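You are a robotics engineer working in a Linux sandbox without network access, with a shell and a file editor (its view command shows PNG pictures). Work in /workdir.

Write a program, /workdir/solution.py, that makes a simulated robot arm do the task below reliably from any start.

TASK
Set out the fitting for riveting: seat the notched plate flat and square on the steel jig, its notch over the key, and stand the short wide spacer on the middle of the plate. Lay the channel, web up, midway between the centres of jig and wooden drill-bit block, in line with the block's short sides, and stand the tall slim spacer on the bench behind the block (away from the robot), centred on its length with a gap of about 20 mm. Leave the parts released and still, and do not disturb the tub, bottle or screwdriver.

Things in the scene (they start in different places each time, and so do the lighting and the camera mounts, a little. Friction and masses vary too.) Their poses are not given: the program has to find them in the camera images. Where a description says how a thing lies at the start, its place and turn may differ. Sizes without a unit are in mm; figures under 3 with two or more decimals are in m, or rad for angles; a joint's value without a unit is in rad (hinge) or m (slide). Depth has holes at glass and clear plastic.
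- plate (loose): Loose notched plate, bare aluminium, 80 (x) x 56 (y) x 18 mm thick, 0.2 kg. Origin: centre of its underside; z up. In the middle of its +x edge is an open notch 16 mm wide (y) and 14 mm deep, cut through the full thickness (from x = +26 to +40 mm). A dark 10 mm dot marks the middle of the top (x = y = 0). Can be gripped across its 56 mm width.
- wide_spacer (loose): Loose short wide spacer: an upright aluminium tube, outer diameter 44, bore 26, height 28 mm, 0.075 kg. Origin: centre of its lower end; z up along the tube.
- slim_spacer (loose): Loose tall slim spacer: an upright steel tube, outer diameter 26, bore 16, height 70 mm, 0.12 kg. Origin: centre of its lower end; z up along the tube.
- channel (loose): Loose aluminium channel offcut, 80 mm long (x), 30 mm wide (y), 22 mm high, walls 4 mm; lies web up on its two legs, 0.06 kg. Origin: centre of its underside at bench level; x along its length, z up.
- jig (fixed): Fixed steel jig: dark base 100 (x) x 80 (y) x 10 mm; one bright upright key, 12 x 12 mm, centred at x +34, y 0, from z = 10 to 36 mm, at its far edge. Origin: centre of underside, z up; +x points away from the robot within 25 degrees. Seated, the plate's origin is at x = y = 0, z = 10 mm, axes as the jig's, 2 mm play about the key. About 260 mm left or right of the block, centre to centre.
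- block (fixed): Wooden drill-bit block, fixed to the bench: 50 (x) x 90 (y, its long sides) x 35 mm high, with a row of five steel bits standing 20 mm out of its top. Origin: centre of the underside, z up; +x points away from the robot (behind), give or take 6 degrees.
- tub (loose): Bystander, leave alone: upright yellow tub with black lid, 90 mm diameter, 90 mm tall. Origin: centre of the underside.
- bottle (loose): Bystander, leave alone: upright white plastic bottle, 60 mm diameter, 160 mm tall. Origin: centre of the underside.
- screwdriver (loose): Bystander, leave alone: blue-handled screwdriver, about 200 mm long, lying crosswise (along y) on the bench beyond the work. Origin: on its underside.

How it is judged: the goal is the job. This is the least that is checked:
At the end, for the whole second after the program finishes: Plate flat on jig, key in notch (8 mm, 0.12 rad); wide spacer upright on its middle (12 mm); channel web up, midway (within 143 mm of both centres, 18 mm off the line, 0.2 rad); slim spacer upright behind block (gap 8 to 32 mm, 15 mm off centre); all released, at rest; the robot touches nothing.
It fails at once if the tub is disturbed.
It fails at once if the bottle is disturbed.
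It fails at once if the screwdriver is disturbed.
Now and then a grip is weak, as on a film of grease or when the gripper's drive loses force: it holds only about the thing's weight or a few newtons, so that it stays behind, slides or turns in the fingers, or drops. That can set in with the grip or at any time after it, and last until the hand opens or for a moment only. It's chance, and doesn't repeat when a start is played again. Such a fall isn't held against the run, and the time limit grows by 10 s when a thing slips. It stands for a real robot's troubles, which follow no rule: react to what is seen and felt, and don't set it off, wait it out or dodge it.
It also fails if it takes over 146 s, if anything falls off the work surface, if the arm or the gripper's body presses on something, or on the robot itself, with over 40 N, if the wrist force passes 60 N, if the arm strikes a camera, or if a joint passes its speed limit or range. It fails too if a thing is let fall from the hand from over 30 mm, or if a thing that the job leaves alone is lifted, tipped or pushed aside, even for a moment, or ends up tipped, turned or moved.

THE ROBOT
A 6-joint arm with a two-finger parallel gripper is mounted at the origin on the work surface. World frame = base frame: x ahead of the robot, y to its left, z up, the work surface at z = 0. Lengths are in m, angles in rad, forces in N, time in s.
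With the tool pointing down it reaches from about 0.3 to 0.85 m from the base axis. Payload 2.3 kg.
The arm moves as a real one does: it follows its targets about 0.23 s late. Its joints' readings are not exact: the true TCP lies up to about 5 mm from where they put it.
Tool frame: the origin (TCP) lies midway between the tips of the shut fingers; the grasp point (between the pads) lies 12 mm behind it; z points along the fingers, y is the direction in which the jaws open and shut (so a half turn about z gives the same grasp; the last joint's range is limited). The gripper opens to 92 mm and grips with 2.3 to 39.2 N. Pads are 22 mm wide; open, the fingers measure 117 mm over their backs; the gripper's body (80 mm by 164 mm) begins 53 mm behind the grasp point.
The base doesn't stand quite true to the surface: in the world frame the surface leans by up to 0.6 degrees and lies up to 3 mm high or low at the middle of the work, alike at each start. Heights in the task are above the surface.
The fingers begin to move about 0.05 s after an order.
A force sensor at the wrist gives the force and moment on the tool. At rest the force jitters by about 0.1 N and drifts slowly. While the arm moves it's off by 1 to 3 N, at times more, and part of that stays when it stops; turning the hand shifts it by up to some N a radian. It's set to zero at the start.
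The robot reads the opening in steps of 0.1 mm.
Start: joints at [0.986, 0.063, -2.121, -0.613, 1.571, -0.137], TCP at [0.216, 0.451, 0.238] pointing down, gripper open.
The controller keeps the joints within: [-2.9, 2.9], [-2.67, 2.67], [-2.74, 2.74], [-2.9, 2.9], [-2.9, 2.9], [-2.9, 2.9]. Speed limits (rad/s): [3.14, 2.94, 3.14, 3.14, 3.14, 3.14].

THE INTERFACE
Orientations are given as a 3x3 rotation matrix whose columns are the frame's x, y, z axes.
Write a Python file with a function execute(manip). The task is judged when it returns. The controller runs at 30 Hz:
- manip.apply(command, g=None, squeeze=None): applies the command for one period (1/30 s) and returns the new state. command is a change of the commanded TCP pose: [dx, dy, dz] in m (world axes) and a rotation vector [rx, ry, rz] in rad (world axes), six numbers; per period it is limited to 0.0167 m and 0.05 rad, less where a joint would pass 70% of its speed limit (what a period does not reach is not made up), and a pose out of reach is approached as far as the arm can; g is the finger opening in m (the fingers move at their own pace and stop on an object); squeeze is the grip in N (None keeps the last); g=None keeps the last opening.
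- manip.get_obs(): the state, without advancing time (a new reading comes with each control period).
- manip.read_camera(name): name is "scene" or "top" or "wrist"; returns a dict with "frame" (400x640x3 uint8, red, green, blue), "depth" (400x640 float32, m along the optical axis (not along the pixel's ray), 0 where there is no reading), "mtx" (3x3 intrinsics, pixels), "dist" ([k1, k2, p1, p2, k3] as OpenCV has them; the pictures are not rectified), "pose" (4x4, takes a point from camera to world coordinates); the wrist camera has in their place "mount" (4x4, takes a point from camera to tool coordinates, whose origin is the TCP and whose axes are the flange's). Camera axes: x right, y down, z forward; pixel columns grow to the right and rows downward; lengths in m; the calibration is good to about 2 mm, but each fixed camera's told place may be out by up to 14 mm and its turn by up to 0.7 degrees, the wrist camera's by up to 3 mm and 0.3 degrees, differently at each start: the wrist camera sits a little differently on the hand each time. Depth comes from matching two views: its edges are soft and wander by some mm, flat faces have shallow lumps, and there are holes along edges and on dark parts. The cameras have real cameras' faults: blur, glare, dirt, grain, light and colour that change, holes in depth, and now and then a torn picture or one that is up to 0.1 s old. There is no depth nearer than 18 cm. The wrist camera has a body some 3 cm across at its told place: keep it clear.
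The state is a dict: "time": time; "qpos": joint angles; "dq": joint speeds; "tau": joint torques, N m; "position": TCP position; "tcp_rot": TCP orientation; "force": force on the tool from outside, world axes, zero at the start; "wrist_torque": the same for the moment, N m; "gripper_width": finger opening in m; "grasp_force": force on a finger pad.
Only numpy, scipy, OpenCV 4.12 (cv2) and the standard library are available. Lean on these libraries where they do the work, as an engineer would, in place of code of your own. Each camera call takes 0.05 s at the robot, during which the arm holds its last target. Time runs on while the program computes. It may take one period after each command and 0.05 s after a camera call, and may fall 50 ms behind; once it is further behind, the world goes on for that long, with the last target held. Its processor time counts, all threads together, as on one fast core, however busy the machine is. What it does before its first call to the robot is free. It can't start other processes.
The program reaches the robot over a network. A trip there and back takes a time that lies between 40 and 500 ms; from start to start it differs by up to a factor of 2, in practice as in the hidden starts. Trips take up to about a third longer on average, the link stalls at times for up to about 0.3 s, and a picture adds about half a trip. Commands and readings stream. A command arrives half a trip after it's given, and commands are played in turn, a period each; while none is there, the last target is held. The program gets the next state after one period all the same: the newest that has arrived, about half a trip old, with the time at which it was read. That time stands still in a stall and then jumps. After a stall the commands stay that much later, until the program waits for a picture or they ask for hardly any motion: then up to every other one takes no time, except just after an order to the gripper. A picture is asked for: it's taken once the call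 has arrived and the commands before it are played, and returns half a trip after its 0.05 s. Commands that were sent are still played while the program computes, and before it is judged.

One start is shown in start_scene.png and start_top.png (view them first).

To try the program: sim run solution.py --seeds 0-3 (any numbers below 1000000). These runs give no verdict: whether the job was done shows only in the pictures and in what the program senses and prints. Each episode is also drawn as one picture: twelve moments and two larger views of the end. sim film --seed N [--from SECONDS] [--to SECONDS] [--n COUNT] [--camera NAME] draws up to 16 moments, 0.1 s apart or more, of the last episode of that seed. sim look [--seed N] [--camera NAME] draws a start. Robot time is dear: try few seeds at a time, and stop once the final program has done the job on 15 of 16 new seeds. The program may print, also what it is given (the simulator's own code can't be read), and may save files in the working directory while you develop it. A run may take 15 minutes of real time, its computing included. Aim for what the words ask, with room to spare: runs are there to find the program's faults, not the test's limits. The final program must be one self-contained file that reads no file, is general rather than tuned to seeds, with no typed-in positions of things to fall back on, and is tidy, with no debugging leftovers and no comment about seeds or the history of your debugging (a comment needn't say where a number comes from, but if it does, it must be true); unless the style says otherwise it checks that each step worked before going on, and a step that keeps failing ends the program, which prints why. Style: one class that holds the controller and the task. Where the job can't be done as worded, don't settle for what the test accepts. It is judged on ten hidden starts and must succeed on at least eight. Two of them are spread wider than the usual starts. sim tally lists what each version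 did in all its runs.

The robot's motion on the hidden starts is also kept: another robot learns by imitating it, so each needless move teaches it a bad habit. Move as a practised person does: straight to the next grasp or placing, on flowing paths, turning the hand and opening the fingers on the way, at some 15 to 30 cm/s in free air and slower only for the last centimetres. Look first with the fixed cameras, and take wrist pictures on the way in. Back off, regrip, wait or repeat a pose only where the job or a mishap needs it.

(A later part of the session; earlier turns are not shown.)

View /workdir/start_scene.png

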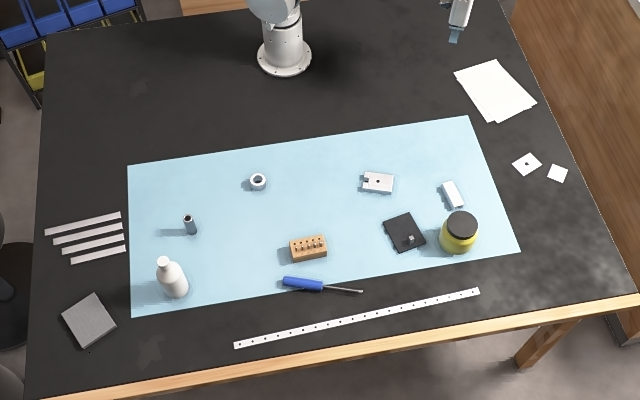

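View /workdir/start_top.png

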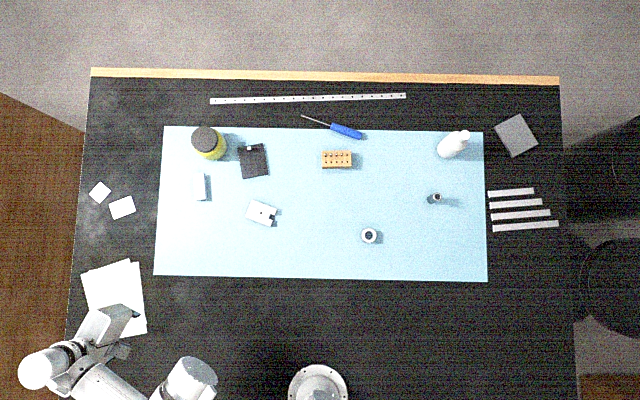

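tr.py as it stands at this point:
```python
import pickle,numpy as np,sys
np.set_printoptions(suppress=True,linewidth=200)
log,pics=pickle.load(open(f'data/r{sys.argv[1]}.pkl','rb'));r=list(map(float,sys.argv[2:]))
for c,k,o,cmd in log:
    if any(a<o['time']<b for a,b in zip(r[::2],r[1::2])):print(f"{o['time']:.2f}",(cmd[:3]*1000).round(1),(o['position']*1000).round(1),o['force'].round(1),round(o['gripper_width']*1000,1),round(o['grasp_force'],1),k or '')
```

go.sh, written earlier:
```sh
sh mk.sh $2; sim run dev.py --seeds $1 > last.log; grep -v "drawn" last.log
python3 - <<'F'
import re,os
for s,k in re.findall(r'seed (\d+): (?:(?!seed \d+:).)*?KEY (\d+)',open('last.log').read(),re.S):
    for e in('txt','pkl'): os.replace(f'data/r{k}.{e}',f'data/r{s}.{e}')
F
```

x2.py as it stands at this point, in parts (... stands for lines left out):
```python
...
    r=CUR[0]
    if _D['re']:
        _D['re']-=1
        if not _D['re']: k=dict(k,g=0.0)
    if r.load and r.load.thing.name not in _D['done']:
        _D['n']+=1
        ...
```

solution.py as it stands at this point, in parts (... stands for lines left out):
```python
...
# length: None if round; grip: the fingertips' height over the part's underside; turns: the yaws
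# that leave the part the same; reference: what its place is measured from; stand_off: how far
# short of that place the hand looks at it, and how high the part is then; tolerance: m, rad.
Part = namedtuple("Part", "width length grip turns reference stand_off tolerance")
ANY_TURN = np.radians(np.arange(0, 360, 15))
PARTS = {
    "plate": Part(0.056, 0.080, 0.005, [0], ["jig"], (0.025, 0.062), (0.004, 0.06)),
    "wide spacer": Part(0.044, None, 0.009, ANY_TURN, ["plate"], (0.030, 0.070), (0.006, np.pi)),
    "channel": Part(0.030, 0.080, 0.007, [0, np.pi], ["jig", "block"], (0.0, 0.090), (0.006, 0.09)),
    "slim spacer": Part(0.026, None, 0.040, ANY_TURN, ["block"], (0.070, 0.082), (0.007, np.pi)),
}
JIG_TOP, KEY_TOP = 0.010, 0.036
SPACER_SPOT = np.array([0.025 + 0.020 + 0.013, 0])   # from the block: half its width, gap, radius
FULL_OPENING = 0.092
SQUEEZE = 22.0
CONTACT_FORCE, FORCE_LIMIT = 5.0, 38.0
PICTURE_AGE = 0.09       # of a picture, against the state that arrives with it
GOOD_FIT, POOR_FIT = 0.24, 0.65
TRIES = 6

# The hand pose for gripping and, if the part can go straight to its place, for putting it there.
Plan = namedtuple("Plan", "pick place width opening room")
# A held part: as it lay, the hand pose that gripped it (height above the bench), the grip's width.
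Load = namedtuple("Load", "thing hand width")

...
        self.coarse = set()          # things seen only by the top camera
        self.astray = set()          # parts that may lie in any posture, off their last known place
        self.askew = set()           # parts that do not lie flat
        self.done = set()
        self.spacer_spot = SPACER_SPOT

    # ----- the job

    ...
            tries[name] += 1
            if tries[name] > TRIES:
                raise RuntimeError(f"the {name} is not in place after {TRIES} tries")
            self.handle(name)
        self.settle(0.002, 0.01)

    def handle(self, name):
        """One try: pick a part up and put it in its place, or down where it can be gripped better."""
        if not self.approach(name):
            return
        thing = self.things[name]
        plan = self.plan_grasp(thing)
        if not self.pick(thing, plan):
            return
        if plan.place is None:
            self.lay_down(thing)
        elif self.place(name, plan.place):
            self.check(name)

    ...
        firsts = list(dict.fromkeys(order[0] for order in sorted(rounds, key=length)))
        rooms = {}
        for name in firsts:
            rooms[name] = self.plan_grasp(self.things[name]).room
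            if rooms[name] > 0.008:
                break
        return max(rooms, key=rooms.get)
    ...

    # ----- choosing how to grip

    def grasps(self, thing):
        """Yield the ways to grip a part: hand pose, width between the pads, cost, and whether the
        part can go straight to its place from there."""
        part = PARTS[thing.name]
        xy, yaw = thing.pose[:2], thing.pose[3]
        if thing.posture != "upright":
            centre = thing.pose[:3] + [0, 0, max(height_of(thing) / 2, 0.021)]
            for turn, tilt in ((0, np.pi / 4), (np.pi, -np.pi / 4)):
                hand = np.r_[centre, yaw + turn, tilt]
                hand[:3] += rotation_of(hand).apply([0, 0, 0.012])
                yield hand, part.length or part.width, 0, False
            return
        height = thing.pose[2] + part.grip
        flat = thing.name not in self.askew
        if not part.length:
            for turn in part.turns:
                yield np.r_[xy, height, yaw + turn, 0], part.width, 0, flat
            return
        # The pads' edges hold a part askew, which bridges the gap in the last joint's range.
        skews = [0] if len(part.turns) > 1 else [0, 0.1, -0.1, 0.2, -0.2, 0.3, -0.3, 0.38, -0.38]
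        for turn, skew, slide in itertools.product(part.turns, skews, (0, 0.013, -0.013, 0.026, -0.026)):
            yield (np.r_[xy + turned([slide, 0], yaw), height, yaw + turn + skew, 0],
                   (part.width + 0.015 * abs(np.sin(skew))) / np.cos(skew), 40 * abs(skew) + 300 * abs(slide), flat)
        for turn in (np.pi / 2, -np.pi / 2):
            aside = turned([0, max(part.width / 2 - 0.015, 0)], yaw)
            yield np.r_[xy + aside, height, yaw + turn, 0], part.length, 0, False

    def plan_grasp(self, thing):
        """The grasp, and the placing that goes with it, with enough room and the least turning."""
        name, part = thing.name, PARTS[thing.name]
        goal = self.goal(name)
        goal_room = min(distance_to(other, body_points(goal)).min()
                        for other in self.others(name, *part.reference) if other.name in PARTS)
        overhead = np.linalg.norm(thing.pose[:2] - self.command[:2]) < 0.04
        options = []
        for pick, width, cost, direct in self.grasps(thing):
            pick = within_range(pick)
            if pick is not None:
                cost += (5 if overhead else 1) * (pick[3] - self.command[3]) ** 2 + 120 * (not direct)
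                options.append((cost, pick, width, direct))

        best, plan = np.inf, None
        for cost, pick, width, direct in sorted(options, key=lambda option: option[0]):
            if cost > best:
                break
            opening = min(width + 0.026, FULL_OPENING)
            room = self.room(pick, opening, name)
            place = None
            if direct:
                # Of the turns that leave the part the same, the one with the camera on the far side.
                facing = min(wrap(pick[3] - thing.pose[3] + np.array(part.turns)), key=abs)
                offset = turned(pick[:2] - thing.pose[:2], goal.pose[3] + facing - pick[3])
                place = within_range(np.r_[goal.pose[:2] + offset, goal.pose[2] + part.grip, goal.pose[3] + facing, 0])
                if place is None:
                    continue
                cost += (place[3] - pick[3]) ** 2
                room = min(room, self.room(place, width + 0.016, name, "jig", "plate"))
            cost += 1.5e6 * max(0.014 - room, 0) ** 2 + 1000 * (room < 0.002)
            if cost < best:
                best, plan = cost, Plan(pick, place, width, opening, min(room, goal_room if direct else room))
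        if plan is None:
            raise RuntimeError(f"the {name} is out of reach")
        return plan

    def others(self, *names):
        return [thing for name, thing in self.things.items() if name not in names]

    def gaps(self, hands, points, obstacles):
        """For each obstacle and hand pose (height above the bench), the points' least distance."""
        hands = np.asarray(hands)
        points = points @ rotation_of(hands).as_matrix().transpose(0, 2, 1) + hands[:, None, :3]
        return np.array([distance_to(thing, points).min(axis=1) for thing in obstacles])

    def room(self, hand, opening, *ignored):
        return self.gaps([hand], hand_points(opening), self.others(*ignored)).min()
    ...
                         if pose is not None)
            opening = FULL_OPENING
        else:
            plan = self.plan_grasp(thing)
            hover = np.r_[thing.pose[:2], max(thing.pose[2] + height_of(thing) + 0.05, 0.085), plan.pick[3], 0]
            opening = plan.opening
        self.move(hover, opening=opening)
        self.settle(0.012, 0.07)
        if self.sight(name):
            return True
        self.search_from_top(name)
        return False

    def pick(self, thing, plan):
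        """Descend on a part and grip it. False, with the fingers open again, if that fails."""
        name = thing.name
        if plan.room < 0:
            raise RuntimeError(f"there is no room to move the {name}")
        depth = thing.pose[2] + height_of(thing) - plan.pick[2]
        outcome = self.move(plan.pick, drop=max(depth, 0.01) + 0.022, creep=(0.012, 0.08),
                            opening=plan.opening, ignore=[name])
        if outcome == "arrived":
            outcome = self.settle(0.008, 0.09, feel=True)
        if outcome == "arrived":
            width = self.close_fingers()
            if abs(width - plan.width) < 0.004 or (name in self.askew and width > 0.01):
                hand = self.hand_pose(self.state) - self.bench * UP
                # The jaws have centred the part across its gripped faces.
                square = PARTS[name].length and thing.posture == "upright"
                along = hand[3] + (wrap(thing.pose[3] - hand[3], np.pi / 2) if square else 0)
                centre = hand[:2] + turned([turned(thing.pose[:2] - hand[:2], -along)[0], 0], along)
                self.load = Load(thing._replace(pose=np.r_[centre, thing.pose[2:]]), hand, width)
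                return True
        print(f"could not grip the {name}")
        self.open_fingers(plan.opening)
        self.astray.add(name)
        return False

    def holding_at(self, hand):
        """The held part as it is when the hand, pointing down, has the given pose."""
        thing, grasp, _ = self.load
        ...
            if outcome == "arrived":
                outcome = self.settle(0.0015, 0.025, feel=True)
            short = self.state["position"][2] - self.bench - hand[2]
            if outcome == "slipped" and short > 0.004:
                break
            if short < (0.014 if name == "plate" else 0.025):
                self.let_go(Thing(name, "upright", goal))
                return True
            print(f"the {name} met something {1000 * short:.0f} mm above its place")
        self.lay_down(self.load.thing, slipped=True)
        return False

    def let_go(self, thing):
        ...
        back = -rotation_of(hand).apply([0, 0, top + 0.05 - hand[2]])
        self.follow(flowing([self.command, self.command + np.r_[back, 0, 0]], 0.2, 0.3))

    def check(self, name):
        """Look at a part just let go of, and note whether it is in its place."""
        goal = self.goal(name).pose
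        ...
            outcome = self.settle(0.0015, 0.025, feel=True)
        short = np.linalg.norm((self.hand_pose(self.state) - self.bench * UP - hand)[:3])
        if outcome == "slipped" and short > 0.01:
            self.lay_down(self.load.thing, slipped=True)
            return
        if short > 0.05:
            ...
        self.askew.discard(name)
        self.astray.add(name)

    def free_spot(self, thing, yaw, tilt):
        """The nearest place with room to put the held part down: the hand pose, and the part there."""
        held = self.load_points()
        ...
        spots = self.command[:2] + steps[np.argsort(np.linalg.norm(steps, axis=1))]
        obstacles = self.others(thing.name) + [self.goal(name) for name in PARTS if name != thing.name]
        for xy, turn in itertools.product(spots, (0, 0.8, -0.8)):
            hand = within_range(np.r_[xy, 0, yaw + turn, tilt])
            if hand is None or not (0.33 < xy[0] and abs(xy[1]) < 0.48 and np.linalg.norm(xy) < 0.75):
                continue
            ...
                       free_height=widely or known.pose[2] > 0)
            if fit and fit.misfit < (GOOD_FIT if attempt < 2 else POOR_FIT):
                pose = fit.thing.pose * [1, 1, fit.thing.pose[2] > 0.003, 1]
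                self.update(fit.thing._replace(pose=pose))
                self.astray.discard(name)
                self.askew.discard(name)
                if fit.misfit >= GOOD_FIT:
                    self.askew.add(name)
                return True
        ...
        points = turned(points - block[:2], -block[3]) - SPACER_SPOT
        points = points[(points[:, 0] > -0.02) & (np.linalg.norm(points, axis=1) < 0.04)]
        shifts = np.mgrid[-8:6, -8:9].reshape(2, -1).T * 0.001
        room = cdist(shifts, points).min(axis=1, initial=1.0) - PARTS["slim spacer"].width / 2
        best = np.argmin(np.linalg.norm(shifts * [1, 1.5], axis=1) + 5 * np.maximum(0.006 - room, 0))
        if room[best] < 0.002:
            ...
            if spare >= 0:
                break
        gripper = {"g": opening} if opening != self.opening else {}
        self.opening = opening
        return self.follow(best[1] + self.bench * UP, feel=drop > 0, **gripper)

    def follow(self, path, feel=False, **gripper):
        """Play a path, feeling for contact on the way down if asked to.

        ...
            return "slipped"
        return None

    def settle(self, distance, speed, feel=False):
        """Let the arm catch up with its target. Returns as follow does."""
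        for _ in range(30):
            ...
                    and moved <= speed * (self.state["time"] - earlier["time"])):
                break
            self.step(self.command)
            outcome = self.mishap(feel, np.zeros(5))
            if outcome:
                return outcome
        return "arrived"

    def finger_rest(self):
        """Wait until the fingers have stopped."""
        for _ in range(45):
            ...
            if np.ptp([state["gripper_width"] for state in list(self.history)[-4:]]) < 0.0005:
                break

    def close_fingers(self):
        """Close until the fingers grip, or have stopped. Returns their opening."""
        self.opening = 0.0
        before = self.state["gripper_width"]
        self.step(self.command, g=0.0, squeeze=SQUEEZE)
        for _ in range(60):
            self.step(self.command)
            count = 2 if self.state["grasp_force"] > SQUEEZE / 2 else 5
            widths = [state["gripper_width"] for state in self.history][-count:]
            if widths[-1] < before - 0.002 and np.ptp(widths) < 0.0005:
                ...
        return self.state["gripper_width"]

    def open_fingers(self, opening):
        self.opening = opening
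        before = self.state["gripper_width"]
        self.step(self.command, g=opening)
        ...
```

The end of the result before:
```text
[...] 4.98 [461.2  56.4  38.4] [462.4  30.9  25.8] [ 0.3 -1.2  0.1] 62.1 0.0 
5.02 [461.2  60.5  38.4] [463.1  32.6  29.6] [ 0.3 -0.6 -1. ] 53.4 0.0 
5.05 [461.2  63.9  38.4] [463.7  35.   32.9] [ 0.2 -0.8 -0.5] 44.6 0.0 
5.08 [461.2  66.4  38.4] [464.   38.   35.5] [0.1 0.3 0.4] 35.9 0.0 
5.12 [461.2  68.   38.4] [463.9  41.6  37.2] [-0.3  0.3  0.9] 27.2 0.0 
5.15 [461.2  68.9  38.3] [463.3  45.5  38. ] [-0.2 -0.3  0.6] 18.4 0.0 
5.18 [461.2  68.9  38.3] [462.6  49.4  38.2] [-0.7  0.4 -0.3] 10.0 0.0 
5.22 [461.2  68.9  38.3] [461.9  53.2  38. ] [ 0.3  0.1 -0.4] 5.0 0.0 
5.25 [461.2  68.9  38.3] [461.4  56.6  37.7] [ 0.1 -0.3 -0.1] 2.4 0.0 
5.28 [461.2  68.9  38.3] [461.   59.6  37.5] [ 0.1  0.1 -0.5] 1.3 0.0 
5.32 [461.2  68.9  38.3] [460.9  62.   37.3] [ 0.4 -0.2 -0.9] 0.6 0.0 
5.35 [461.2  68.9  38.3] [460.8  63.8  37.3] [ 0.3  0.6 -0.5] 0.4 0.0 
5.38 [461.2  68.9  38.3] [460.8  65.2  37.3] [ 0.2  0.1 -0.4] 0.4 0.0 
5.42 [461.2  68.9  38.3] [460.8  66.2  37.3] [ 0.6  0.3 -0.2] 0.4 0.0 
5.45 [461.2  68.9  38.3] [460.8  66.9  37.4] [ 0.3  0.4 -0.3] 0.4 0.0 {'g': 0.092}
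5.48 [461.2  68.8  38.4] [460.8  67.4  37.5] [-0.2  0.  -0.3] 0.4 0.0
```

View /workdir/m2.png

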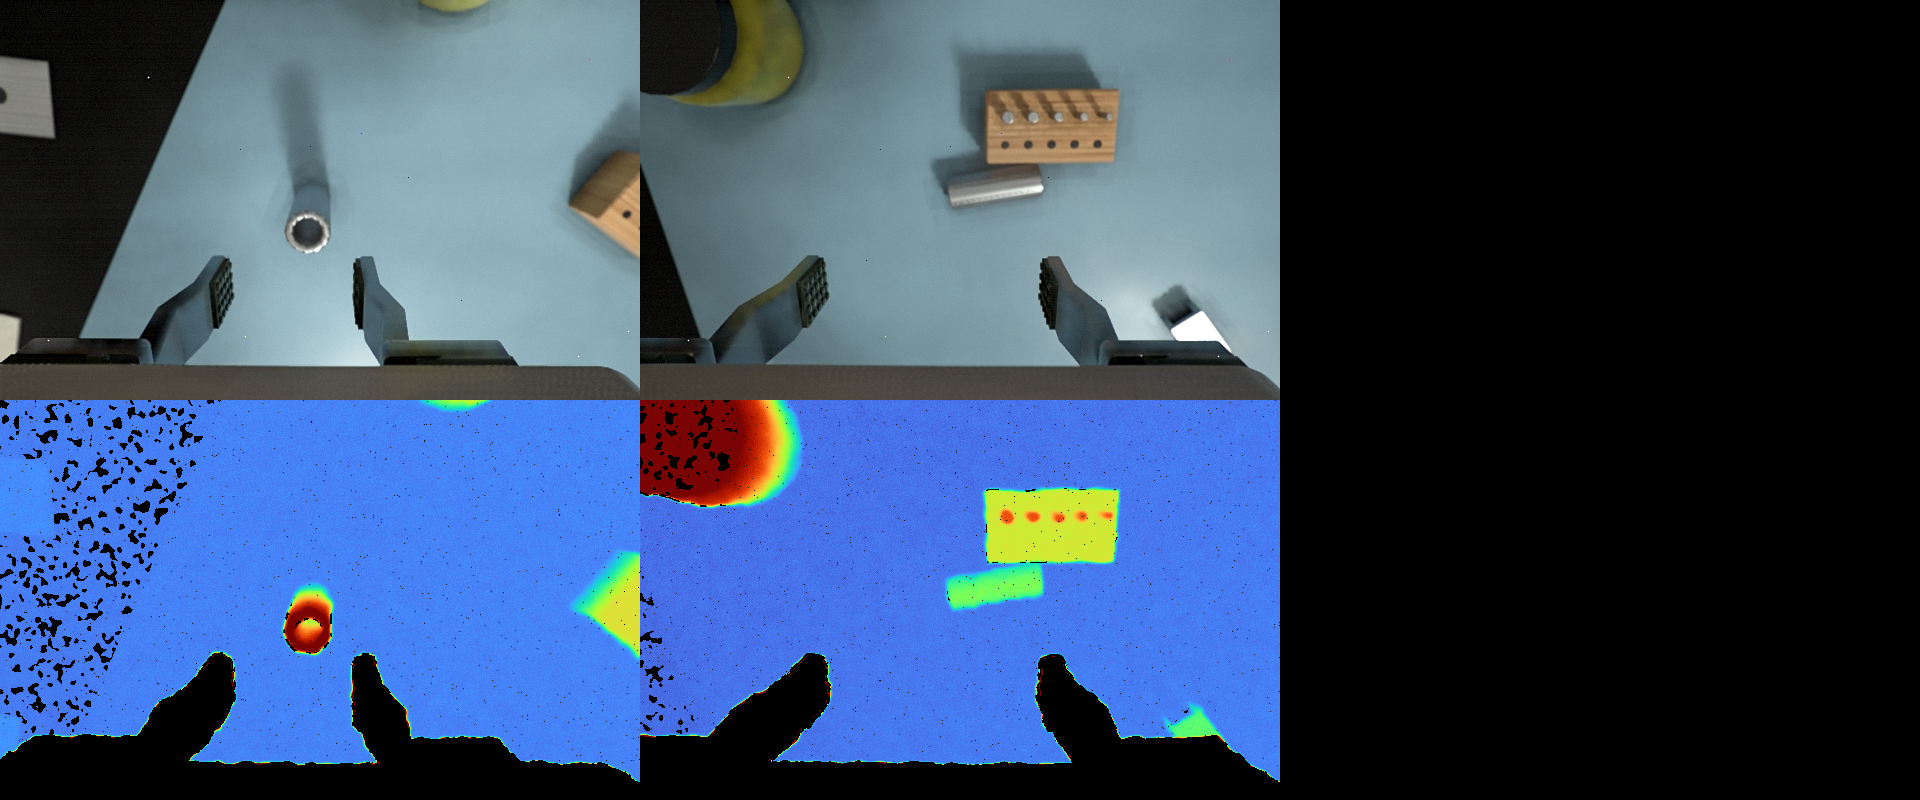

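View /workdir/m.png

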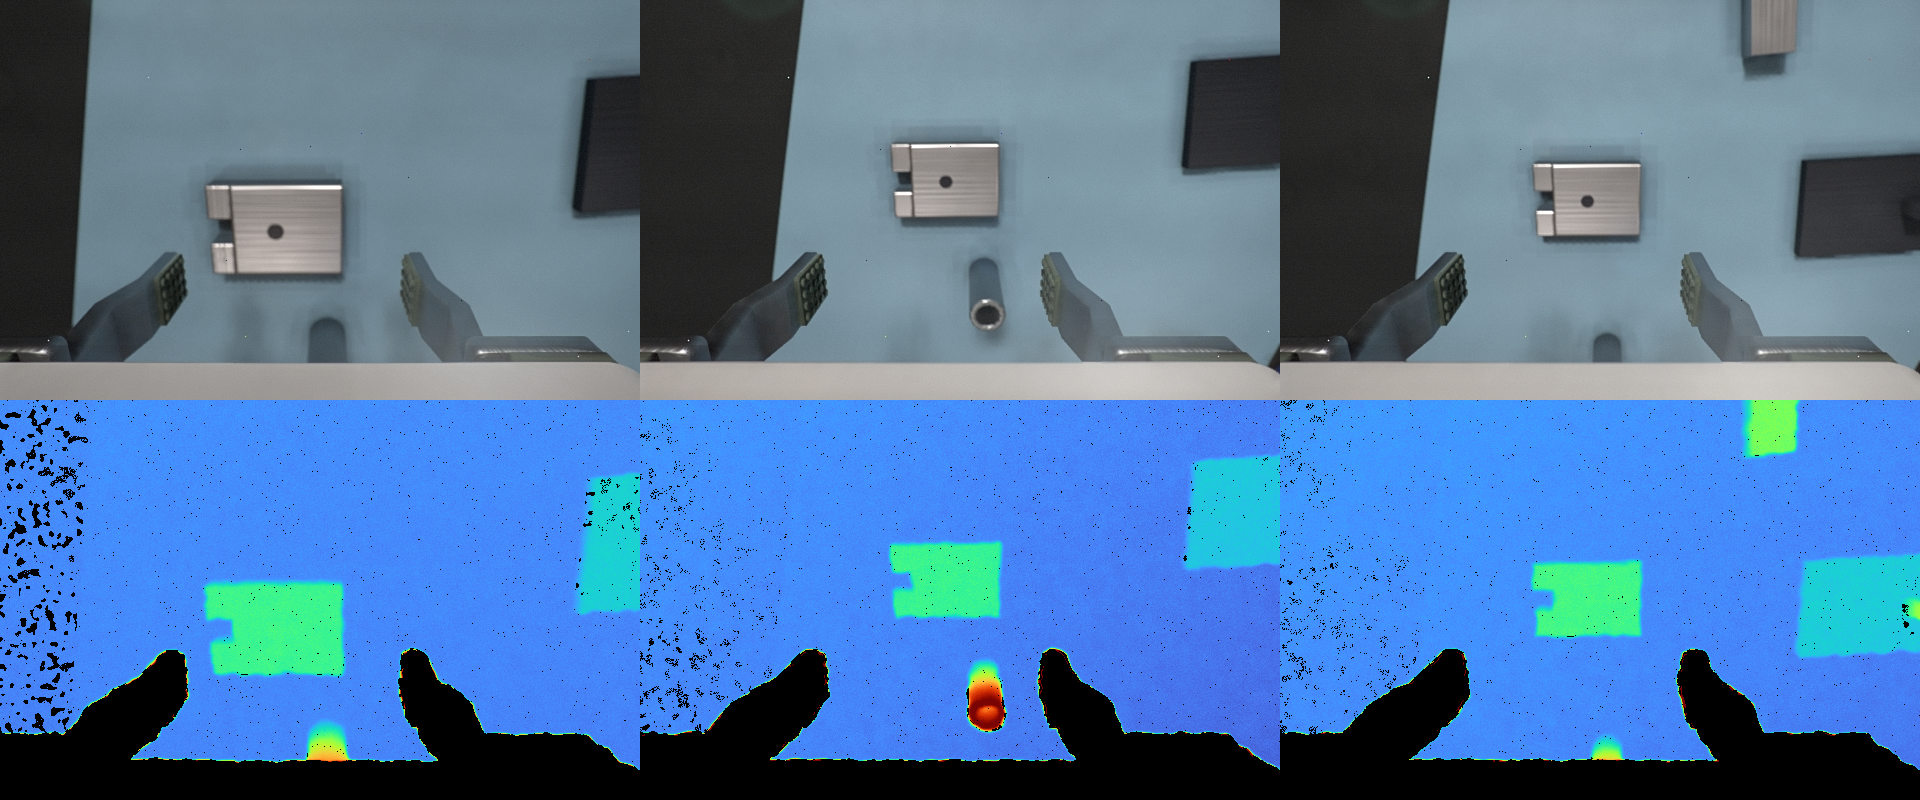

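```bash
cd /workdir; python3 - <<'E'
s=open('p2.py').read()
def R(a,b,n=1):
    global s
    assert s.count(a)>=1,a
    s=s.replace(a,b)
a=s.index('    def grasps');b=s.index('    def others')
s=s[:a]+'''    def grasps(self, thing):
        """Yield the ways to grip a part; the awkward ones serve only to move it into the open."""
        part = PARTS[thing.name]
        length, width = SIZES[thing.name, thing.posture]

        def grasp(along, aside, height, turn, tilt, across, cost, skew=0.0):
            xy = thing.pose[:2] + turned([along, aside], thing.pose[3])
            hand = np.r_[xy, thing.pose[2] + height, thing.pose[3] + turn + skew, tilt]
            return Grasp(hand, across, (across + 0.015 * abs(np.sin(skew))) / np.cos(skew), cost)

        if thing.posture != "upright":
            middle = max(height_of(thing) / 2 - 0.008, 0.013)
            slides = (0, 0.018, -0.018) if length > 0.06 else (0,)
            for slide, side in itertools.product(slides, (1, -1)):
                yield grasp(slide - 0.0085, 0, middle, (side < 0) * np.pi, side * np.pi / 4, width, 300 * abs(slide))
            for turn, shift in itertools.product((0, np.pi), (0, 0.006, -0.006)):
                yield grasp(shift, 0, 0.007, turn, 0, width, AWKWARD + 300 * abs(shift))
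                yield grasp(0, shift, 0.007, turn + np.pi / 2, 0, length, AWKWARD + 300 * abs(shift))
            return
        for extra in (0, 0.005, 0.009) if thing.name in self.askew else (0,):
            height, cost = part.grip + extra, 2000 * extra + AWKWARD * (thing.name in self.askew)
            if part.turns is ANY_TURN:
                for turn in part.turns:
                    yield grasp(0, 0, height, turn, 0, width, cost)
                continue
            # The pads' edges can hold a part at a skew, which bridges the gap in the last joint's range.
            skews = (0,) if len(part.turns) > 1 else (0, 0.1, -0.1, 0.2, -0.2, 0.3, -0.3, 0.38, -0.38)
            for turn, skew, slide in itertools.product(part.turns, skews, (0, 0.013, -0.013, 0.026, -0.026)):
                yield grasp(slide, 0, height, turn, 0, width, cost + 200 * abs(skew) + 300 * abs(slide), skew)
            for turn, side in itertools.product((np.pi / 2, -np.pi / 2), (1, -1)):
                yield grasp(0, side * (width / 2 - 0.012), height, turn, 0, length, 2000 * extra + AWKWARD)

    def plan_grasp(self, thing):
        """The grasp, and the placing that goes with it, with enough room and the least turning."""
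        name, part = thing.name, PARTS[thing.name]
        goal = self.goal(name)
        overhead = np.linalg.norm(thing.pose[:2] - self.command[:2]) < 0.04
        options = []
        for grasp in self.grasps(thing):
            pick = within_range(grasp.hand)
            if pick is not None:
                cost = grasp.cost + (4 if overhead else 1) * (pick[3] - self.command[3]) ** 2
                options += [(cost + extra, grasp._replace(hand=pick), min(grasp.span + play, FULL_OPENING))
                            for play, extra in ((0.026, 0), (0.014, 20))]

        best, plan = np.inf, None
        for cost, grasp, opening in sorted(options, key=lambda option: option[0]):
            if cost > best:
                break
            pick, place = grasp.hand, None
            room = self.room(pick, opening, name)
            if thing.posture == "upright" and grasp.cost < AWKWARD:
                # Of the turns that leave the part the same, the one with the camera on the far side.
                yaw = goal.pose[3] + min(wrap(pick[3] - thing.pose[3] + np.array(part.turns)), key=abs)
                xy = goal.pose[:2] + turned(pick[:2] - thing.pose[:2], yaw - pick[3])
                place = within_range(np.r_[xy, goal.pose[2] + part.grip, yaw, 0])
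                if place is None:
                    continue
                cost += (place[3] - pick[3]) ** 2
                room = min(room, self.room(place, grasp.span + 0.016, name, "jig", "plate"))
            cost += 3e6 * max(0.014 - room, 0) ** 2 + 1000 * (room < 0.002)
            if cost < best:
                best, plan = cost, Plan(grasp, opening, place, room)
        if plan is None:
            raise RuntimeError(f"the {name} is out of reach")
        return plan

    def room_at_goal(self, name):
        points = body_points(self.goal(name))
        return min(distance_to(other, points).min() for other in self.others(name, *PARTS[name].reference)
                   if other.name in PARTS)

'''+s[b:]
R('''# The hand pose for gripping and, if the part can go straight to its place, for putting it there.
Plan = namedtuple("Plan", "pick place width opening room")
''','''# width: of the part between the faces gripped; span: the opening at which the pads meet them.
Grasp = namedtuple("Grasp", "hand width span cost")
AWKWARD = 250            # the cost of a grasp from which a part cannot go straight to its place
# place: the hand pose at the part's place, or None if the part is to be put down elsewhere first.
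Plan = namedtuple("Plan", "grasp opening place room")
''')
R('''Part = namedtuple("Part", "width length grip''','''Part = namedtuple("Part", "grip''')
R("Part(0.056, 0.080, ","Part(");R("Part(0.044, None, ","Part(");R("Part(0.030, 0.080, ","Part(");R("Part(0.026, None, ","Part(")
R('''JIG_TOP, KEY_TOP''','''SIZES = {("plate", "upright"): (0.080, 0.056),
         ("wide spacer", "upright"): (0.044, 0.044), ("wide spacer", "on its side"): (0.028, 0.044),
         ("slim spacer", "upright"): (0.026, 0.026), ("slim spacer", "on its side"): (0.070, 0.026),
         ("channel", "upright"): (0.080, 0.030), ("channel", "on its side"): (0.022, 0.080),
         ("channel", "on its back"): (0.030, 0.080)}
JIG_TOP, KEY_TOP''')
R('PARTS["slim spacer"].width / 2','SIZES["slim spacer", "upright"][0] / 2')
R('''            rooms[name] = self.plan_grasp(self.things[name]).room
''','''            plan = self.plan_grasp(self.things[name])
            rooms[name] = min(plan.room, self.room_at_goal(name), 0.004 if plan.place is None else np.inf)
''')
R('''        plan = self.plan_grasp(thing)
        if not self.pick(thing, plan):
            return
        if plan.place is None:
            self.lay_down(thing)
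''','''        if self.in_place(thing):
            self.done.add(name)
            return
        plan = self.plan_grasp(thing)
        if not self.pick(thing, plan):
            return
        if plan.place is None or self.room_at_goal(name) < 0.002:
            self.lay_down()
''')
R('''            self.handle(name)
''','''            self.handle(name)
            if len(self.done) == len(PARTS):
                self.done -= self.doubted
                self.astray |= self.doubted
                self.doubted = set()
''')
R('''        self.done = set()
''','''        self.done = set()
        self.doubted = set()         # placed parts that a falling one may have struck
''')
R("plan.pick[3], 0]","plan.grasp.hand[3], 0]")
a=s.index('    def pick(');b=s.index('    def holding_at')
s=s[:a]+'''    def pick(self, thing, plan):
        """Descend on a part and grip it. False, with the fingers open again, if that fails."""
        name, grasp = thing.name, plan.grasp
        if plan.room < 0:
            raise RuntimeError(f"there is no room to grip the {name}")
        depth = thing.pose[2] + height_of(thing) - grasp.hand[2]
        outcome = self.move(grasp.hand, drop=max(depth, 0.01) + 0.022, creep=(0.012, 0.08),
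                            opening=plan.opening, ignore=[name])
        if outcome == "arrived":
            outcome = self.settle(0.008, 0.09, feel=True)
        if outcome == "arrived":
            width = self.close_fingers(grasp.width - OVERCLOSE)
            if self.state["grasp_force"] > WEAK_GRIP and (abs(width - grasp.span) < 0.004 or name in self.askew):
                hand = self.hand_pose(self.state) - self.bench * UP
                # The jaws have centred the part between the faces they grip.
                along = hand[3] + wrap(thing.pose[3] - hand[3], np.pi / 2) * (grasp.span > grasp.width)
                centre = hand[:2] + turned([turned(thing.pose[:2] - hand[:2], -along)[0], 0], along)
                self.load = Load(thing._replace(pose=np.r_[centre, thing.pose[2:]]), hand, width)
                return True
        print(f"no firm grip on the {name}")
        self.open_fingers(plan.opening)
        self.astray.add(name)
        return False

'''+s[b:]
R('''CONTACT_FORCE,''','''WEAK_GRIP = 0.45 * SQUEEZE
OVERCLOSE = 0.007        # the fingers aim only this far inside a part, so as not to shut over it if it falls
CONTACT_FORCE,''')
R('''            if outcome == "slipped" and short > 0.004:
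                break
''','''            if outcome == "slipped":
                break
''')
R("self.lay_down(self.load.thing, slipped=True)\n        return False","self.lay_down(slipped=True)\n        return False")
a=s.index('    def check(');b=s.index('    def free_spot')
s=s[:a]+'''    def in_place(self, thing):
        distance, angle = PARTS[thing.name].tolerance
        error = thing.pose - self.goal(thing.name).pose
        turn = abs(wrap(error[3] + np.array(PARTS[thing.name].turns))).min()
        return (thing.posture == "upright" and thing.name not in self.askew and turn < angle
                and np.linalg.norm(error[:2]) < distance and abs(error[2]) < distance)

    def check(self, name):
        """Look at a part just let go of, and note whether it is in its place."""
        for _ in range(2):
            view, _ = self.wrist_view(at_rest=False)
            fit = find(view, self.backdrop_for(view, name), name, self.things[name], free_height=True)
            if fit and fit.misfit < GOOD_FIT and self.in_place(fit.thing):
                self.things[name] = fit.thing
                self.done.add(name)
                return
        print(f"the {name} is not in its place")
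        self.astray.add(name)

    def lay_down(self, slipped=False):
        """Put the held part down on the free bench, to be gripped afresh, righting it if so gripped."""
        thing, grasp, _ = self.load
        name = thing.name
        if slipped:
            self.settle(0.004, 0.03)
            if self.state["grasp_force"] < NO_GRIP or self.opening > self.load.width:
                print(f"the {name} slipped out of the fingers")
                self.load = None
                self.astray.add(name)
                self.doubt_neighbours(self.things[name])
                return
            print(f"the {name} is not held as it should be")
            self.load = self.load._replace(width=self.state["gripper_width"])
        righting = abs(grasp[4]) > 0.3
        if righting:
            thing = thing._replace(posture="on its side" if thing.posture == "on its back" else "upright")
        hand, thing = self.free_spot(thing, -grasp[4] * righting)
        creep = 0.04 if slipped or name in self.askew else 0.012
        height = self.command[2] - self.bench - hand[2]
        if righting or np.linalg.norm(hand[[0, 1, 3]] - self.command[[0, 1, 3]]) > 0.001:
            outcome = self.move(hand, rise=np.clip(0.04 - height, 0, 0.03), drop=creep + 0.015, creep=(creep, 0.045))
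        else:
            outcome = self.move(hand, drop=max(height, 0.001), creep=(min(creep, height), 0.045))
        if outcome == "arrived":
            outcome = self.settle(0.0015, 0.025, feel=True)
        if outcome == "slipped":
            self.lay_down(slipped=True)
            return
        if np.linalg.norm(self.state["position"] - hand[:3]) > 0.055:
            raise RuntimeError(f"the hand met something while carrying the {name}")
        self.let_go(thing)
        self.askew.discard(name)
        self.astray.add(name)

    def doubt_neighbours(self, fallen):
        self.doubted |= {name for name in self.done - {"plate", fallen.name}
                         if np.linalg.norm(self.things[name].pose[:2] - fallen.pose[:2]) < 0.09}

'''+s[b:]
R("def free_spot(self, thing, yaw, tilt)","def free_spot(self, thing, tilt)")
R("np.r_[xy, 0, yaw + turn, tilt]","np.r_[xy, 0, self.command[3] + turn, tilt]")
R("WEAK_GRIP = 0.45 * SQUEEZE","WEAK_GRIP, NO_GRIP = 0.45 * SQUEEZE, 0.3")
R('''                self.update(fit.thing._replace(pose=pose))
''','''                self.update(fit.thing._replace(pose=pose))
                if np.linalg.norm(pose[:2] - known.pose[:2]) > 0.04:
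                    self.doubt_neighbours(fit.thing)
''')
a=s.index('    def follow');b=s.index('    def settle')
s=s[:a]+'''    def follow(self, path, landing=False, **gripper):
        """Play a path; a landing one feels for contact near its end.

        Returns "arrived", "touched" or "slipped".
        """
        for target in path:
            speed = target - self.command
            self.step(target, **gripper)
            gripper = {}
            descending = speed[2] < 0 and target[2] < path[-1, 2] + 0.05
            outcome = self.mishap(landing, descending, speed)
            if outcome:
                return outcome
        return "arrived"

    def mishap(self, landing, descending, speed):
        """Stop the arm and say why, if it has met something or its hold on a part is failing."""
        force, states = self.state["force"], list(self.history)
        lately = max(state["force"][2] for state in states[-16:-7] or states)
        if np.linalg.norm(force) > FORCE_LIMIT or (landing and descending and force[2] > lately + CONTACT_FORCE):
            self.draw_back()
            return "touched"
        if not self.load or self.opening > self.load.width:
            return None
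        shifted = abs(self.state["gripper_width"] - self.load.width) > 0.003
        weak = not landing and all(state["grasp_force"] < WEAK_GRIP for state in states[-3:])
        if not shifted and not weak:
            return None
        thing = self.load.thing
        self.things[thing.name] = thing._replace(pose=np.r_[self.state["position"][:2], 0, thing.pose[3]])
        if shifted and self.state["grasp_force"] < NO_GRIP:
            self.opening = min(self.load.width + 0.026, FULL_OPENING)
            self.step(self.command, g=self.opening)
        if landing and speed[2] <= 0:
            self.draw_back()
        else:
            for share in np.linspace(1, 0, 7)[1:]:
                self.step(self.command + share * speed)
        return "slipped"

    def draw_back(self):
        """Take the target back to where the hand is."""
        here = self.hand_pose(self.state)
        away = here - self.command
        count = int(np.ceil(max(np.linalg.norm(away[:3]) / 0.012, np.linalg.norm(away[3:]) / 0.04, 1)))
        for target in np.linspace(self.command, here, count + 1)[1:]:
            self.step(target)

'''+s[b:]
R("feel=drop > 0","landing=drop > 0");R("feel=True","landing=True");R("feel=False","landing=False")
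R("self.mishap(feel, np.zeros(5))","self.mishap(landing, True, np.zeros(5))")
R('''            self.settle(0.004, 0.03)
''','''            while self.settle(0.004, 0.03, landing=True) == "slipped":
                self.load = self.load._replace(width=self.state["gripper_width"])
''')
a=s.index('    def finger_rest');b=s.index('    def close_fingers')
s=s[:a]+s[b:]
R('''    def close_fingers(self):''','''    def close_fingers(self, opening):''')
R('''        self.opening = 0.0
''','''        self.opening = opening
''');R("g=0.0, squeeze","g=opening, squeeze")
R("> SQUEEZE / 2 else","> WEAK_GRIP else")
open('p2.py','w').write(s)
E
sed -i 's/k=dict(k,g=0.0)/k=dict(k,g=r.opening)/' x2.py
sh go.sh 11 x2.py; cut -c1-140 data/r11.txt
```

```text
seed 11: ran (64.62 s, 0.23 s of it while the program computed)
  peaks (forces smoothed over 0.04 s; joint_speed as a share of its limit): {'wrist_N': 13.88, 'joint_speed': 0.53}
  printed:
    KEY 4145231
    4.92 PRINT inject slim spacer
    6.28 PRINT the slim spacer slipped out of the fingers
    26.52 check slim spacer True err [ 1.9  0.3 -0.6  0. ]
    30.62 PRINT inject channel
    31.52 PRINT the channel slipped out of the fingers
    37.90 check channel True err [-0.3 -0.2 -0.5  0. ]
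    42.13 PRINT inject plate
    43.03 PRINT the plate slipped out of the fingers
    49.84 check plate True err [ 1.2  0.5 -0.6  3.3]
    54.31 PRINT inject wide spacer
    55.88 PRINT the wide spacer slipped out of the fingers
    62.89 check wide spacer True err [ 0.9 -0.7 -1.4  0. ]
1 run
0.00 look_over_bench tub[  759.   391. -2043.] bottle[ 724. -432.   75.] block[ 678.  178. -107.] screwdriver[ 812.  -60. 1684.] plate[ 463.
2.28 move [571.5 387.4 120.  502.3   0. ] arrived
2.44 settle arrived F[ 0.2 -0.3  0.4]
2.58 wrist_view #2 bench 2.3
2.58   find slim spacer ('upright', [572.7, 384.3, 0.0, -1224.8], 0.077, 3.24)
3.48 move [572.7 384.3  40.  346.    0. ] arrived
3.55 settle arrived F[-0.8 -0.3  1. ]
3.99 pick True room 22.0 w 0.0260 gf 21.8
4.92 PRINT inject slim spacer
5.48 move [ 668.   175.9  123.9 -106.7    0. ] slipped
5.68 settle slipped F[-0.3 -1.1 -1. ]
6.28 settle arrived F[-0.2  0.1  0.1]
6.28 PRINT the slim spacer slipped out of the fingers
6.75 move [648.5 219.7 150.  -27.6   0. ] arrived
7.02 settle arrived F[-0.6  0.   0.7]
7.21 wrist_view #3 bench 0.5
7.21   find slim spacer ('on its side', [631.8, 212.2, -2.3, 1565.0], 0.178, 1.07)
8.57 move [625.8 212.2   7.   -5.8   0. ] arrived
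8.64 settle arrived F[-0.1  0.1  0.2]
9.01 pick True room 10.1 w 0.0696 gf 22.0
10.41 move [535.8 212.2   9.8  -5.8   0. ] arrived
10.64 settle arrived F[-0.2 -0.  -0.7]
12.03 move [541.2 209.6 150.   -5.8   0. ] arrived
12.24 settle arrived F[-0.1 -0.   0.3]
12.38 wrist_view #4 bench 0.8
12.38   find slim spacer ('on its side', [541.9, 211.7, -2.2, 1579.5], 0.117, 1.1)
14.81 move [  542.    203.2    13.  -1562.1  -785.4] arrived
14.97 settle arrived F[ 0.9  0.4 -0.2]
15.38 pick True room 35.0 w 0.0247 gf 22.0
17.48 move [  512.    203.2    28.4 -1562.1   786.3] arrived
18.07 settle arrived F[-0.1 -0.1 -0.7]
19.77 move [  512.    205.2   150.  -1562.1     0. ] arrived
20.11 settle arrived F[ 0.4  0.8 -0.5]
20.26 wrist_view #5 bench 1.2
20.26   find slim spacer ('upright', [511.9, 206.6, -0.5, 1581.3], 0.088, 3.15)
21.39 move [  511.9   206.6    40.  -1298.5     0. ] arrived
21.52 settle arrived F[-0.2  0.2  0.1]
21.93 pick True room 22.0 w 0.0259 gf 21.9
23.46 move [ 667.   176.   123.9 -106.7    0. ] arrived
23.69 settle arrived F[-0.5  0.2 -0.8]
23.82 wrist_view #6 bench 1.1
23.82   held slim spacer [-1.2 -1.6] 0.022
23.82   find block ('upright', [676.1, 174.1, 0.0, -92.6], 0.141, 1.31)
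25.19 move [735.  170.2  42.2 -92.6   0. ] arrived
25.69 settle arrived F[-0.3  0.2 -0.4]
26.52 wrist_view #7 bench 1.1
26.52   find slim spacer ('upright', [735.7, 169.0, -0.6, -92.6], 0.075, 3.52)
26.52 check slim spacer True err [ 1.9  0.3 -0.6  0. ]
28.02 move [469.1  44.   85.  575.3   0. ] arrived
28.23 settle arrived F[-0.6 -0.2  0.2]
28.35 wrist_view #8 bench 1.1
28.35   find channel ('upright', [470.7, 45.8, 0.0, 559.4], 0.066, 1.0)
29.22 move [470.7  45.8   7.  559.4   0. ] arrived
29.28 settle arrived F[ 0.5  0.6 -0.3]
29.68 pick True room 17.0 w 0.0299 gf 22.0
30.62 PRINT inject channel
31.02 move [661.5  47.8  99.  -92.6   0. ] slipped
31.15 settle slipped F[-0.9  0.5  1.3]
31.52 settle arrived F[-0.4  0.2  0.1]
31.52 PRINT the channel slipped out of the fingers
32.15 move [650.8  47.9 150.  -56.4   0. ] arrived
32.32 settle arrived F[-0.1 -0.4  0.2]
32.44 wrist_view #9 bench -0.1
32.44   find channel ('upright', [611.2, 47.9, -0.7, -3072.1], 0.075, 0.96)
33.88 move [611.2  47.9   7.   69.5   0. ] arrived
33.94 settle arrived F[-0.1  0.6  0. ]
34.34 pick True room 17.0 w 0.0299 gf 22.0
35.31 move [661.6  47.8  99.1 -92.6   0. ] arrived
35.51 settle arrived F[-0.  -0.1 -0.1]
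35.64 wrist_view #10 bench 0.5
35.64   held channel [ 0.5 -0.1] 0.029
35.64   find jig ('upright', [644.5, -79.6, 0.0, -311.6], 0.095, 0.91)
35.64   find block ('upright', [675.9, 173.5, 0.0, -88.2], 0.105, 1.39)
36.68 move [660.4  47.    9.4 -88.2   0. ] arrived
37.14 settle arrived F[-0.4 -0.3 -0.8]
37.90 wrist_view #11 bench 0.5
37.90   find channel ('upright', [659.9, 46.8, -0.5, -88.2], 0.061, 0.99)
37.90 check channel True err [-0.3 -0.2 -0.5  0. ]
39.43 move [ 461.4 -209.4   85.   125.2    0. ] arrived
39.70 settle arrived F[-0.8  0.6  0.7]
39.83 wrist_view #12 bench 0.7
39.83   find plate ('upright', [461.2, -206.5, 0.0, 82.6], 0.071, 0.95)
40.73 move [ 461.2 -206.5    5.    82.6    0. ] arrived
40.80 settle arrived F[-0.9 -0.5 -0.6]
41.21 pick True room 51.9 w 0.0559 gf 22.0
42.13 PRINT inject plate
42.53 move [ 621.2  -72.1   69.  -311.6    0. ] slipped
42.67 settle slipped F[-0.6 -0.7  0.1]
43.03 settle arrived F[-1.1  0.1  0.2]
43.03 PRINT the plate slipped out of the fingers
43.87 move [ 609.1  -84.5  150.  -281.2    0. ] arrived
44.03 settle arrived F[-0.7  0.2 -0.1]
44.17 wrist_view #13 bench -0.2
44.17   find plate ('upright', [569.8, -122.0, 5.5, -216.4], 0.159, 0.95)
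45.67 move [ 557.1 -119.2   10.5 -216.4    0. ] arrived
45.87 settle arrived F[ 0.1  0.2 -0.5]
46.33 pick True room 14.1 w 0.0570 gf 21.8
47.27 move [ 608.8  -68.2   68.6 -311.6    0. ] arrived
47.67 settle arrived F[-0.3  0.6 -2.6]
47.81 wrist_view #14 bench 0.7
47.81   held plate [ 0.1 -0.2] 0.039
47.81   find jig ('upright', [644.3, -79.4, 0.0, -323.8], 0.166, 0.5)
48.98 move [ 632.4  -75.2   16.9 -323.8    0. ] arrived
49.11 settle touched F[-1.2  0.6  7.4]
49.84 wrist_view #15 bench 0.7
49.84   find plate ('upright', [645.5, -78.9, 9.4, -320.5], 0.065, 1.06)
49.84 check plate True err [ 1.2  0.5 -0.6  3.3]
51.70 move [ 468.  -434.4   85.  -447.2    0. ] arrived
51.91 settle arrived F[-1.1 -0.4 -0.1]
52.05 wrist_view #16 bench 0.5
52.05   find wide spacer ('upright', [462.5, -435.5, 0.0, -693.9], 0.119, 1.45)
52.91 move [ 462.5 -435.5    9.  -432.1    0. ] arrived
52.98 settle arrived F[-0.8  0.5 -0.4]
53.38 pick True room 60.5 w 0.0439 gf 22.0
54.31 PRINT inject wide spacer
54.91 move [ 617.5  -69.7   81.  -320.5    0. ] slipped
55.21 settle slipped F[ 0.1  2.  -0.2]
55.88 settle arrived F[-0.2  0.1 -0.2]
55.88 PRINT the wide spacer slipped out of the fingers
56.77 move [ 542.2 -249.4  150.  -371.8    0. ] arrived
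56.98 settle arrived F[-0.1  0.4  1.3]
57.12 wrist_view #17 bench -0.4
57.12   find wide spacer ('upright', [518.0, -296.9, -1.4, -79.9], 0.101, 1.41)
58.58 move [ 518.  -296.9    9.  -341.7    0. ] arrived
58.65 settle arrived F[-0.1 -0.1  0.2]
59.05 pick True room 60.5 w 0.0440 gf 22.0
60.52 move [ 617.5  -69.6   81.1 -320.5    0. ] arrived
60.75 settle arrived F[ 0.2  0.8 -0.7]
60.89 wrist_view #18 bench 0.5
60.89   held wide spacer [-0.2  0.4] 0.023
60.89   find plate ('upright', [645.9, -79.6, 9.4, -323.5], 0.077, 0.97)
61.76 move [ 646.5  -80.2   39.4 -323.5    0. ] arrived
62.12 settle arrived F[-0.5  0.1  0. ]
62.89 wrist_view #19 bench 0.5
62.89   find wide spacer ('upright', [646.8, -80.3, 26.6, -323.5], 0.11, 1.89)
62.89 check wide spacer True err [ 0.9 -0.7 -1.4  0. ]
63.26 settle arrived F[-0.6 -0.  -0.2]
```

View /workdir/last.png

```bash
cd /workdir; sim film --seed 11 --from 13.5 --to 20 --n 12; python3 tr.py 11 5.1 5.8 30.7 31.3; sim tally
```

```text
The path /workdir/last.png does not exist. Please provide a valid path.
```

```text
picture: /workdir/pics/part_0_11.png
5.12 [649.3 216.7 126.2] [606.9 314.7 123.6] [-1.8  1.   0.8] 26.0 21.9 
5.16 [652.9 208.8 126.2] [611.1 305.3 125.3] [-0.4  1.  -0.4] 26.0 21.9 
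5.18 [656.4 201.4 126.2] [613.6 299.5 126. ] [-0.7  1.5 -0.1] 26.0 21.9 
5.22 [659.4 194.7 126.2] [617.  291.6 126.6] [-0.5  1.1 -1.4] 27.2 0.1 
5.25 [662.1 188.9 126.2] [620.5 283.7 127. ] [-0.2 -0.5  0.8] 28.1 0.0 
5.28 [664.2 184.2 126.2] [623.9 275.6 127.1] [ 0.3 -0.4  0.7] 28.5 0.0 
5.32 [665.8 180.8 126.2] [627.1 267.5 127. ] [-1.   0.9 -0.2] 27.2 0.0 
5.35 [667.1 177.8 126.2] [630.4 259.3 126.8] [0.1 1.4 0.1] 24.4 0.0 
5.38 [668.2 175.5 126.2] [633.9 251.2 127. ] [-0.5  0.8  0.4] 21.7 0.0 
5.42 [669.  173.8 126.2] [637.5 243.1 127.3] [-0.4  0.4 -0. ] 20.4 0.0 
5.46 [669.5 172.6 126.2] [642.1 233.1 127.7] [ 0.2  0.1 -0.8] 19.6 0.0 
5.48 [669.8 172.  126.2] [644.9 227.2 128. ] [ 1.   0.7 -0.3] 19.3 0.0 
5.52 [669.8 172.  126.2] [648.5 219.7 128.2] [1.  0.8 0.1] 19.2 0.0 
5.55 [669.8 172.  126.2] [651.8 212.5 128.3] [0.7 0.8 0.5] 19.1 0.0 {'g': 0.05197}
5.58 [669.8 172.  126.2] [654.8 205.8 128.4] [-0.2 -0.4  0.7] 19.1 0.0 
5.62 [665.3 182.1 126.7] [657.5 199.8 128.3] [-0.4  0.2 -0. ] 19.0 0.0 
5.64 [660.8 192.3 127.3] [659.4 195.7 128.3] [-0.4  0.5 -0.8] 19.0 0.0 
5.68 [656.3 202.4 127.8] [662.  189.9 128.1] [-0.3 -1.1 -1. ] 19.0 0.0 
5.72 [651.8 212.5 128.3] [663.7 186.1 127.8] [-1.1 -1.6 -0.1] 19.0 0.0 
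5.75 [651.8 212.5 128.3] [665.1 182.9 127.6] [-0.6 -1.3  0.2] 19.0 0.0 
5.78 [651.8 212.5 128.3] [666.2 180.5 127.3] [-0.6 -1.1 -0.3] 19.0 0.0 
30.72 [640.4  47.6  92.7] [580.6  47.1  72.5] [-0.3 -0.9 -0.7] 29.9 22.0 
30.75 [646.6  47.7  94.9] [589.   47.2  75.6] [ 0.  -0.7 -0.5] 30.7 0.0 {'g': 0.023}
30.78 [651.7  47.7  96.7] [597.4  47.3  78.7] [-0.7  0.1 -1.4] 31.8 0.0 
30.81 [655.6  47.7  98.1] [603.7  47.4  81. ] [-1.8  0.2 -0.8] 32.2 0.0 
30.86 [658.3  47.8  99. ] [615.9  47.5  85.4] [-0.6  0.4  1.2] 31.2 0.0 
30.88 [660.6  47.8  99.8] [621.7  47.6  87.6] [ 0.1 -0.4  0.7] 29.1 0.0 
30.92 [662.5  47.8 100.5] [629.   47.7  90.4] [ 1.5 -0.1 -0. ] 26.2 0.0 
30.95 [663.8  47.8 101. ] [635.7  47.7  92.9] [-0.3 -0.2 -0.8] 24.6 0.0 
30.98 [664.7  47.8 101.3] [641.6  47.8  95.1] [ 0.5 -0.4 -0.4] 23.7 0.0 
31.02 [665.2  47.8 101.4] [646.6  47.8  97. ] [ 0.9 -0.9  0.6] 23.4 0.0 
31.05 [665.2  47.8 101.4] [650.8  47.9  98.5] [0.1 0.  0.1] 23.2 0.0 
31.08 [665.2  47.8 101.4] [654.3  48.   99.8] [0.  0.6 0.2] 23.1 0.0 {'g': 0.055892}
31.12 [665.2  47.8 101.4] [657.6  48.  100.9] [0.7 1.  0.2] 23.0 0.0 
31.15 [659.7  47.9 100.6] [659.2  48.  101.5] [-0.9  0.5  1.3] 23.0 0.0 
31.18 [654.3  48.   99.8] [660.9  48.  102. ] [-0.6  0.5  0.5] 24.0 0.0 
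31.22 [654.3  48.   99.8] [662.   48.  102.3] [0.3 0.3 0.1] 26.6 0.0 
31.25 [654.3  48.   99.8] [662.6  48.  102.5] [ 0.3 -0.2  0.1] 30.2 0.0 
31.28 [654.3  48.   99.8] [662.4  48.  102.3] [-0.2  0.2  0.5] 34.1 0.0 
version 1, grab.py: 1 runs, on seeds 0; peak wrist force 0 N, highest fall 0 mm, largest shift of a thing to be left alone 0 mm
version 2, grab.py: 12 runs, on seeds 0-11; peak wrist force 0 N, highest fall 0 mm, largest shift of a thing to be left alone 0 mm
version 3, explore.py: 2 runs, on seeds 0,11; peak wrist force 1 N, highest fall 0 mm, largest shift of a thing to be left alone 0 mm
version 4, dev.py: 1 runs, on seeds 0; peak wrist force 11 N, highest fall 0 mm, largest shift of a thing to be left alone 0 mm
version 5, dev.py: 4 runs, on seeds 2-5; peak wrist force 22 N, highest fall 0 mm, largest shift of a thing to be left alone 0 mm
version 6, dev.py: 2 runs, on seeds 9-10; peak wrist force 13 N, highest fall 0 mm, largest shift of a thing to be left alone 0 mm
version 7, dev.py: 6 runs, on seeds 6-11; peak wrist force 22 N, highest fall 0 mm, largest shift of a thing to be left alone 0 mm
version 8, dev.py: 1 runs, on seeds 9; peak wrist force 15 N, highest fall 0 mm, largest shift of a thing to be left alone 0 mm
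version 9, dev.py: 1 runs, on seeds 11; peak wrist force 7 N, highest fall 57 mm, largest shift of a thing to be left alone 0 mm
version 10, dev.py: 1 runs, on seeds 11; peak wrist force 14 N, highest fall 48 mm, largest shift of a thing to be left alone 0 mm
The program as it stands hasn't run.
```

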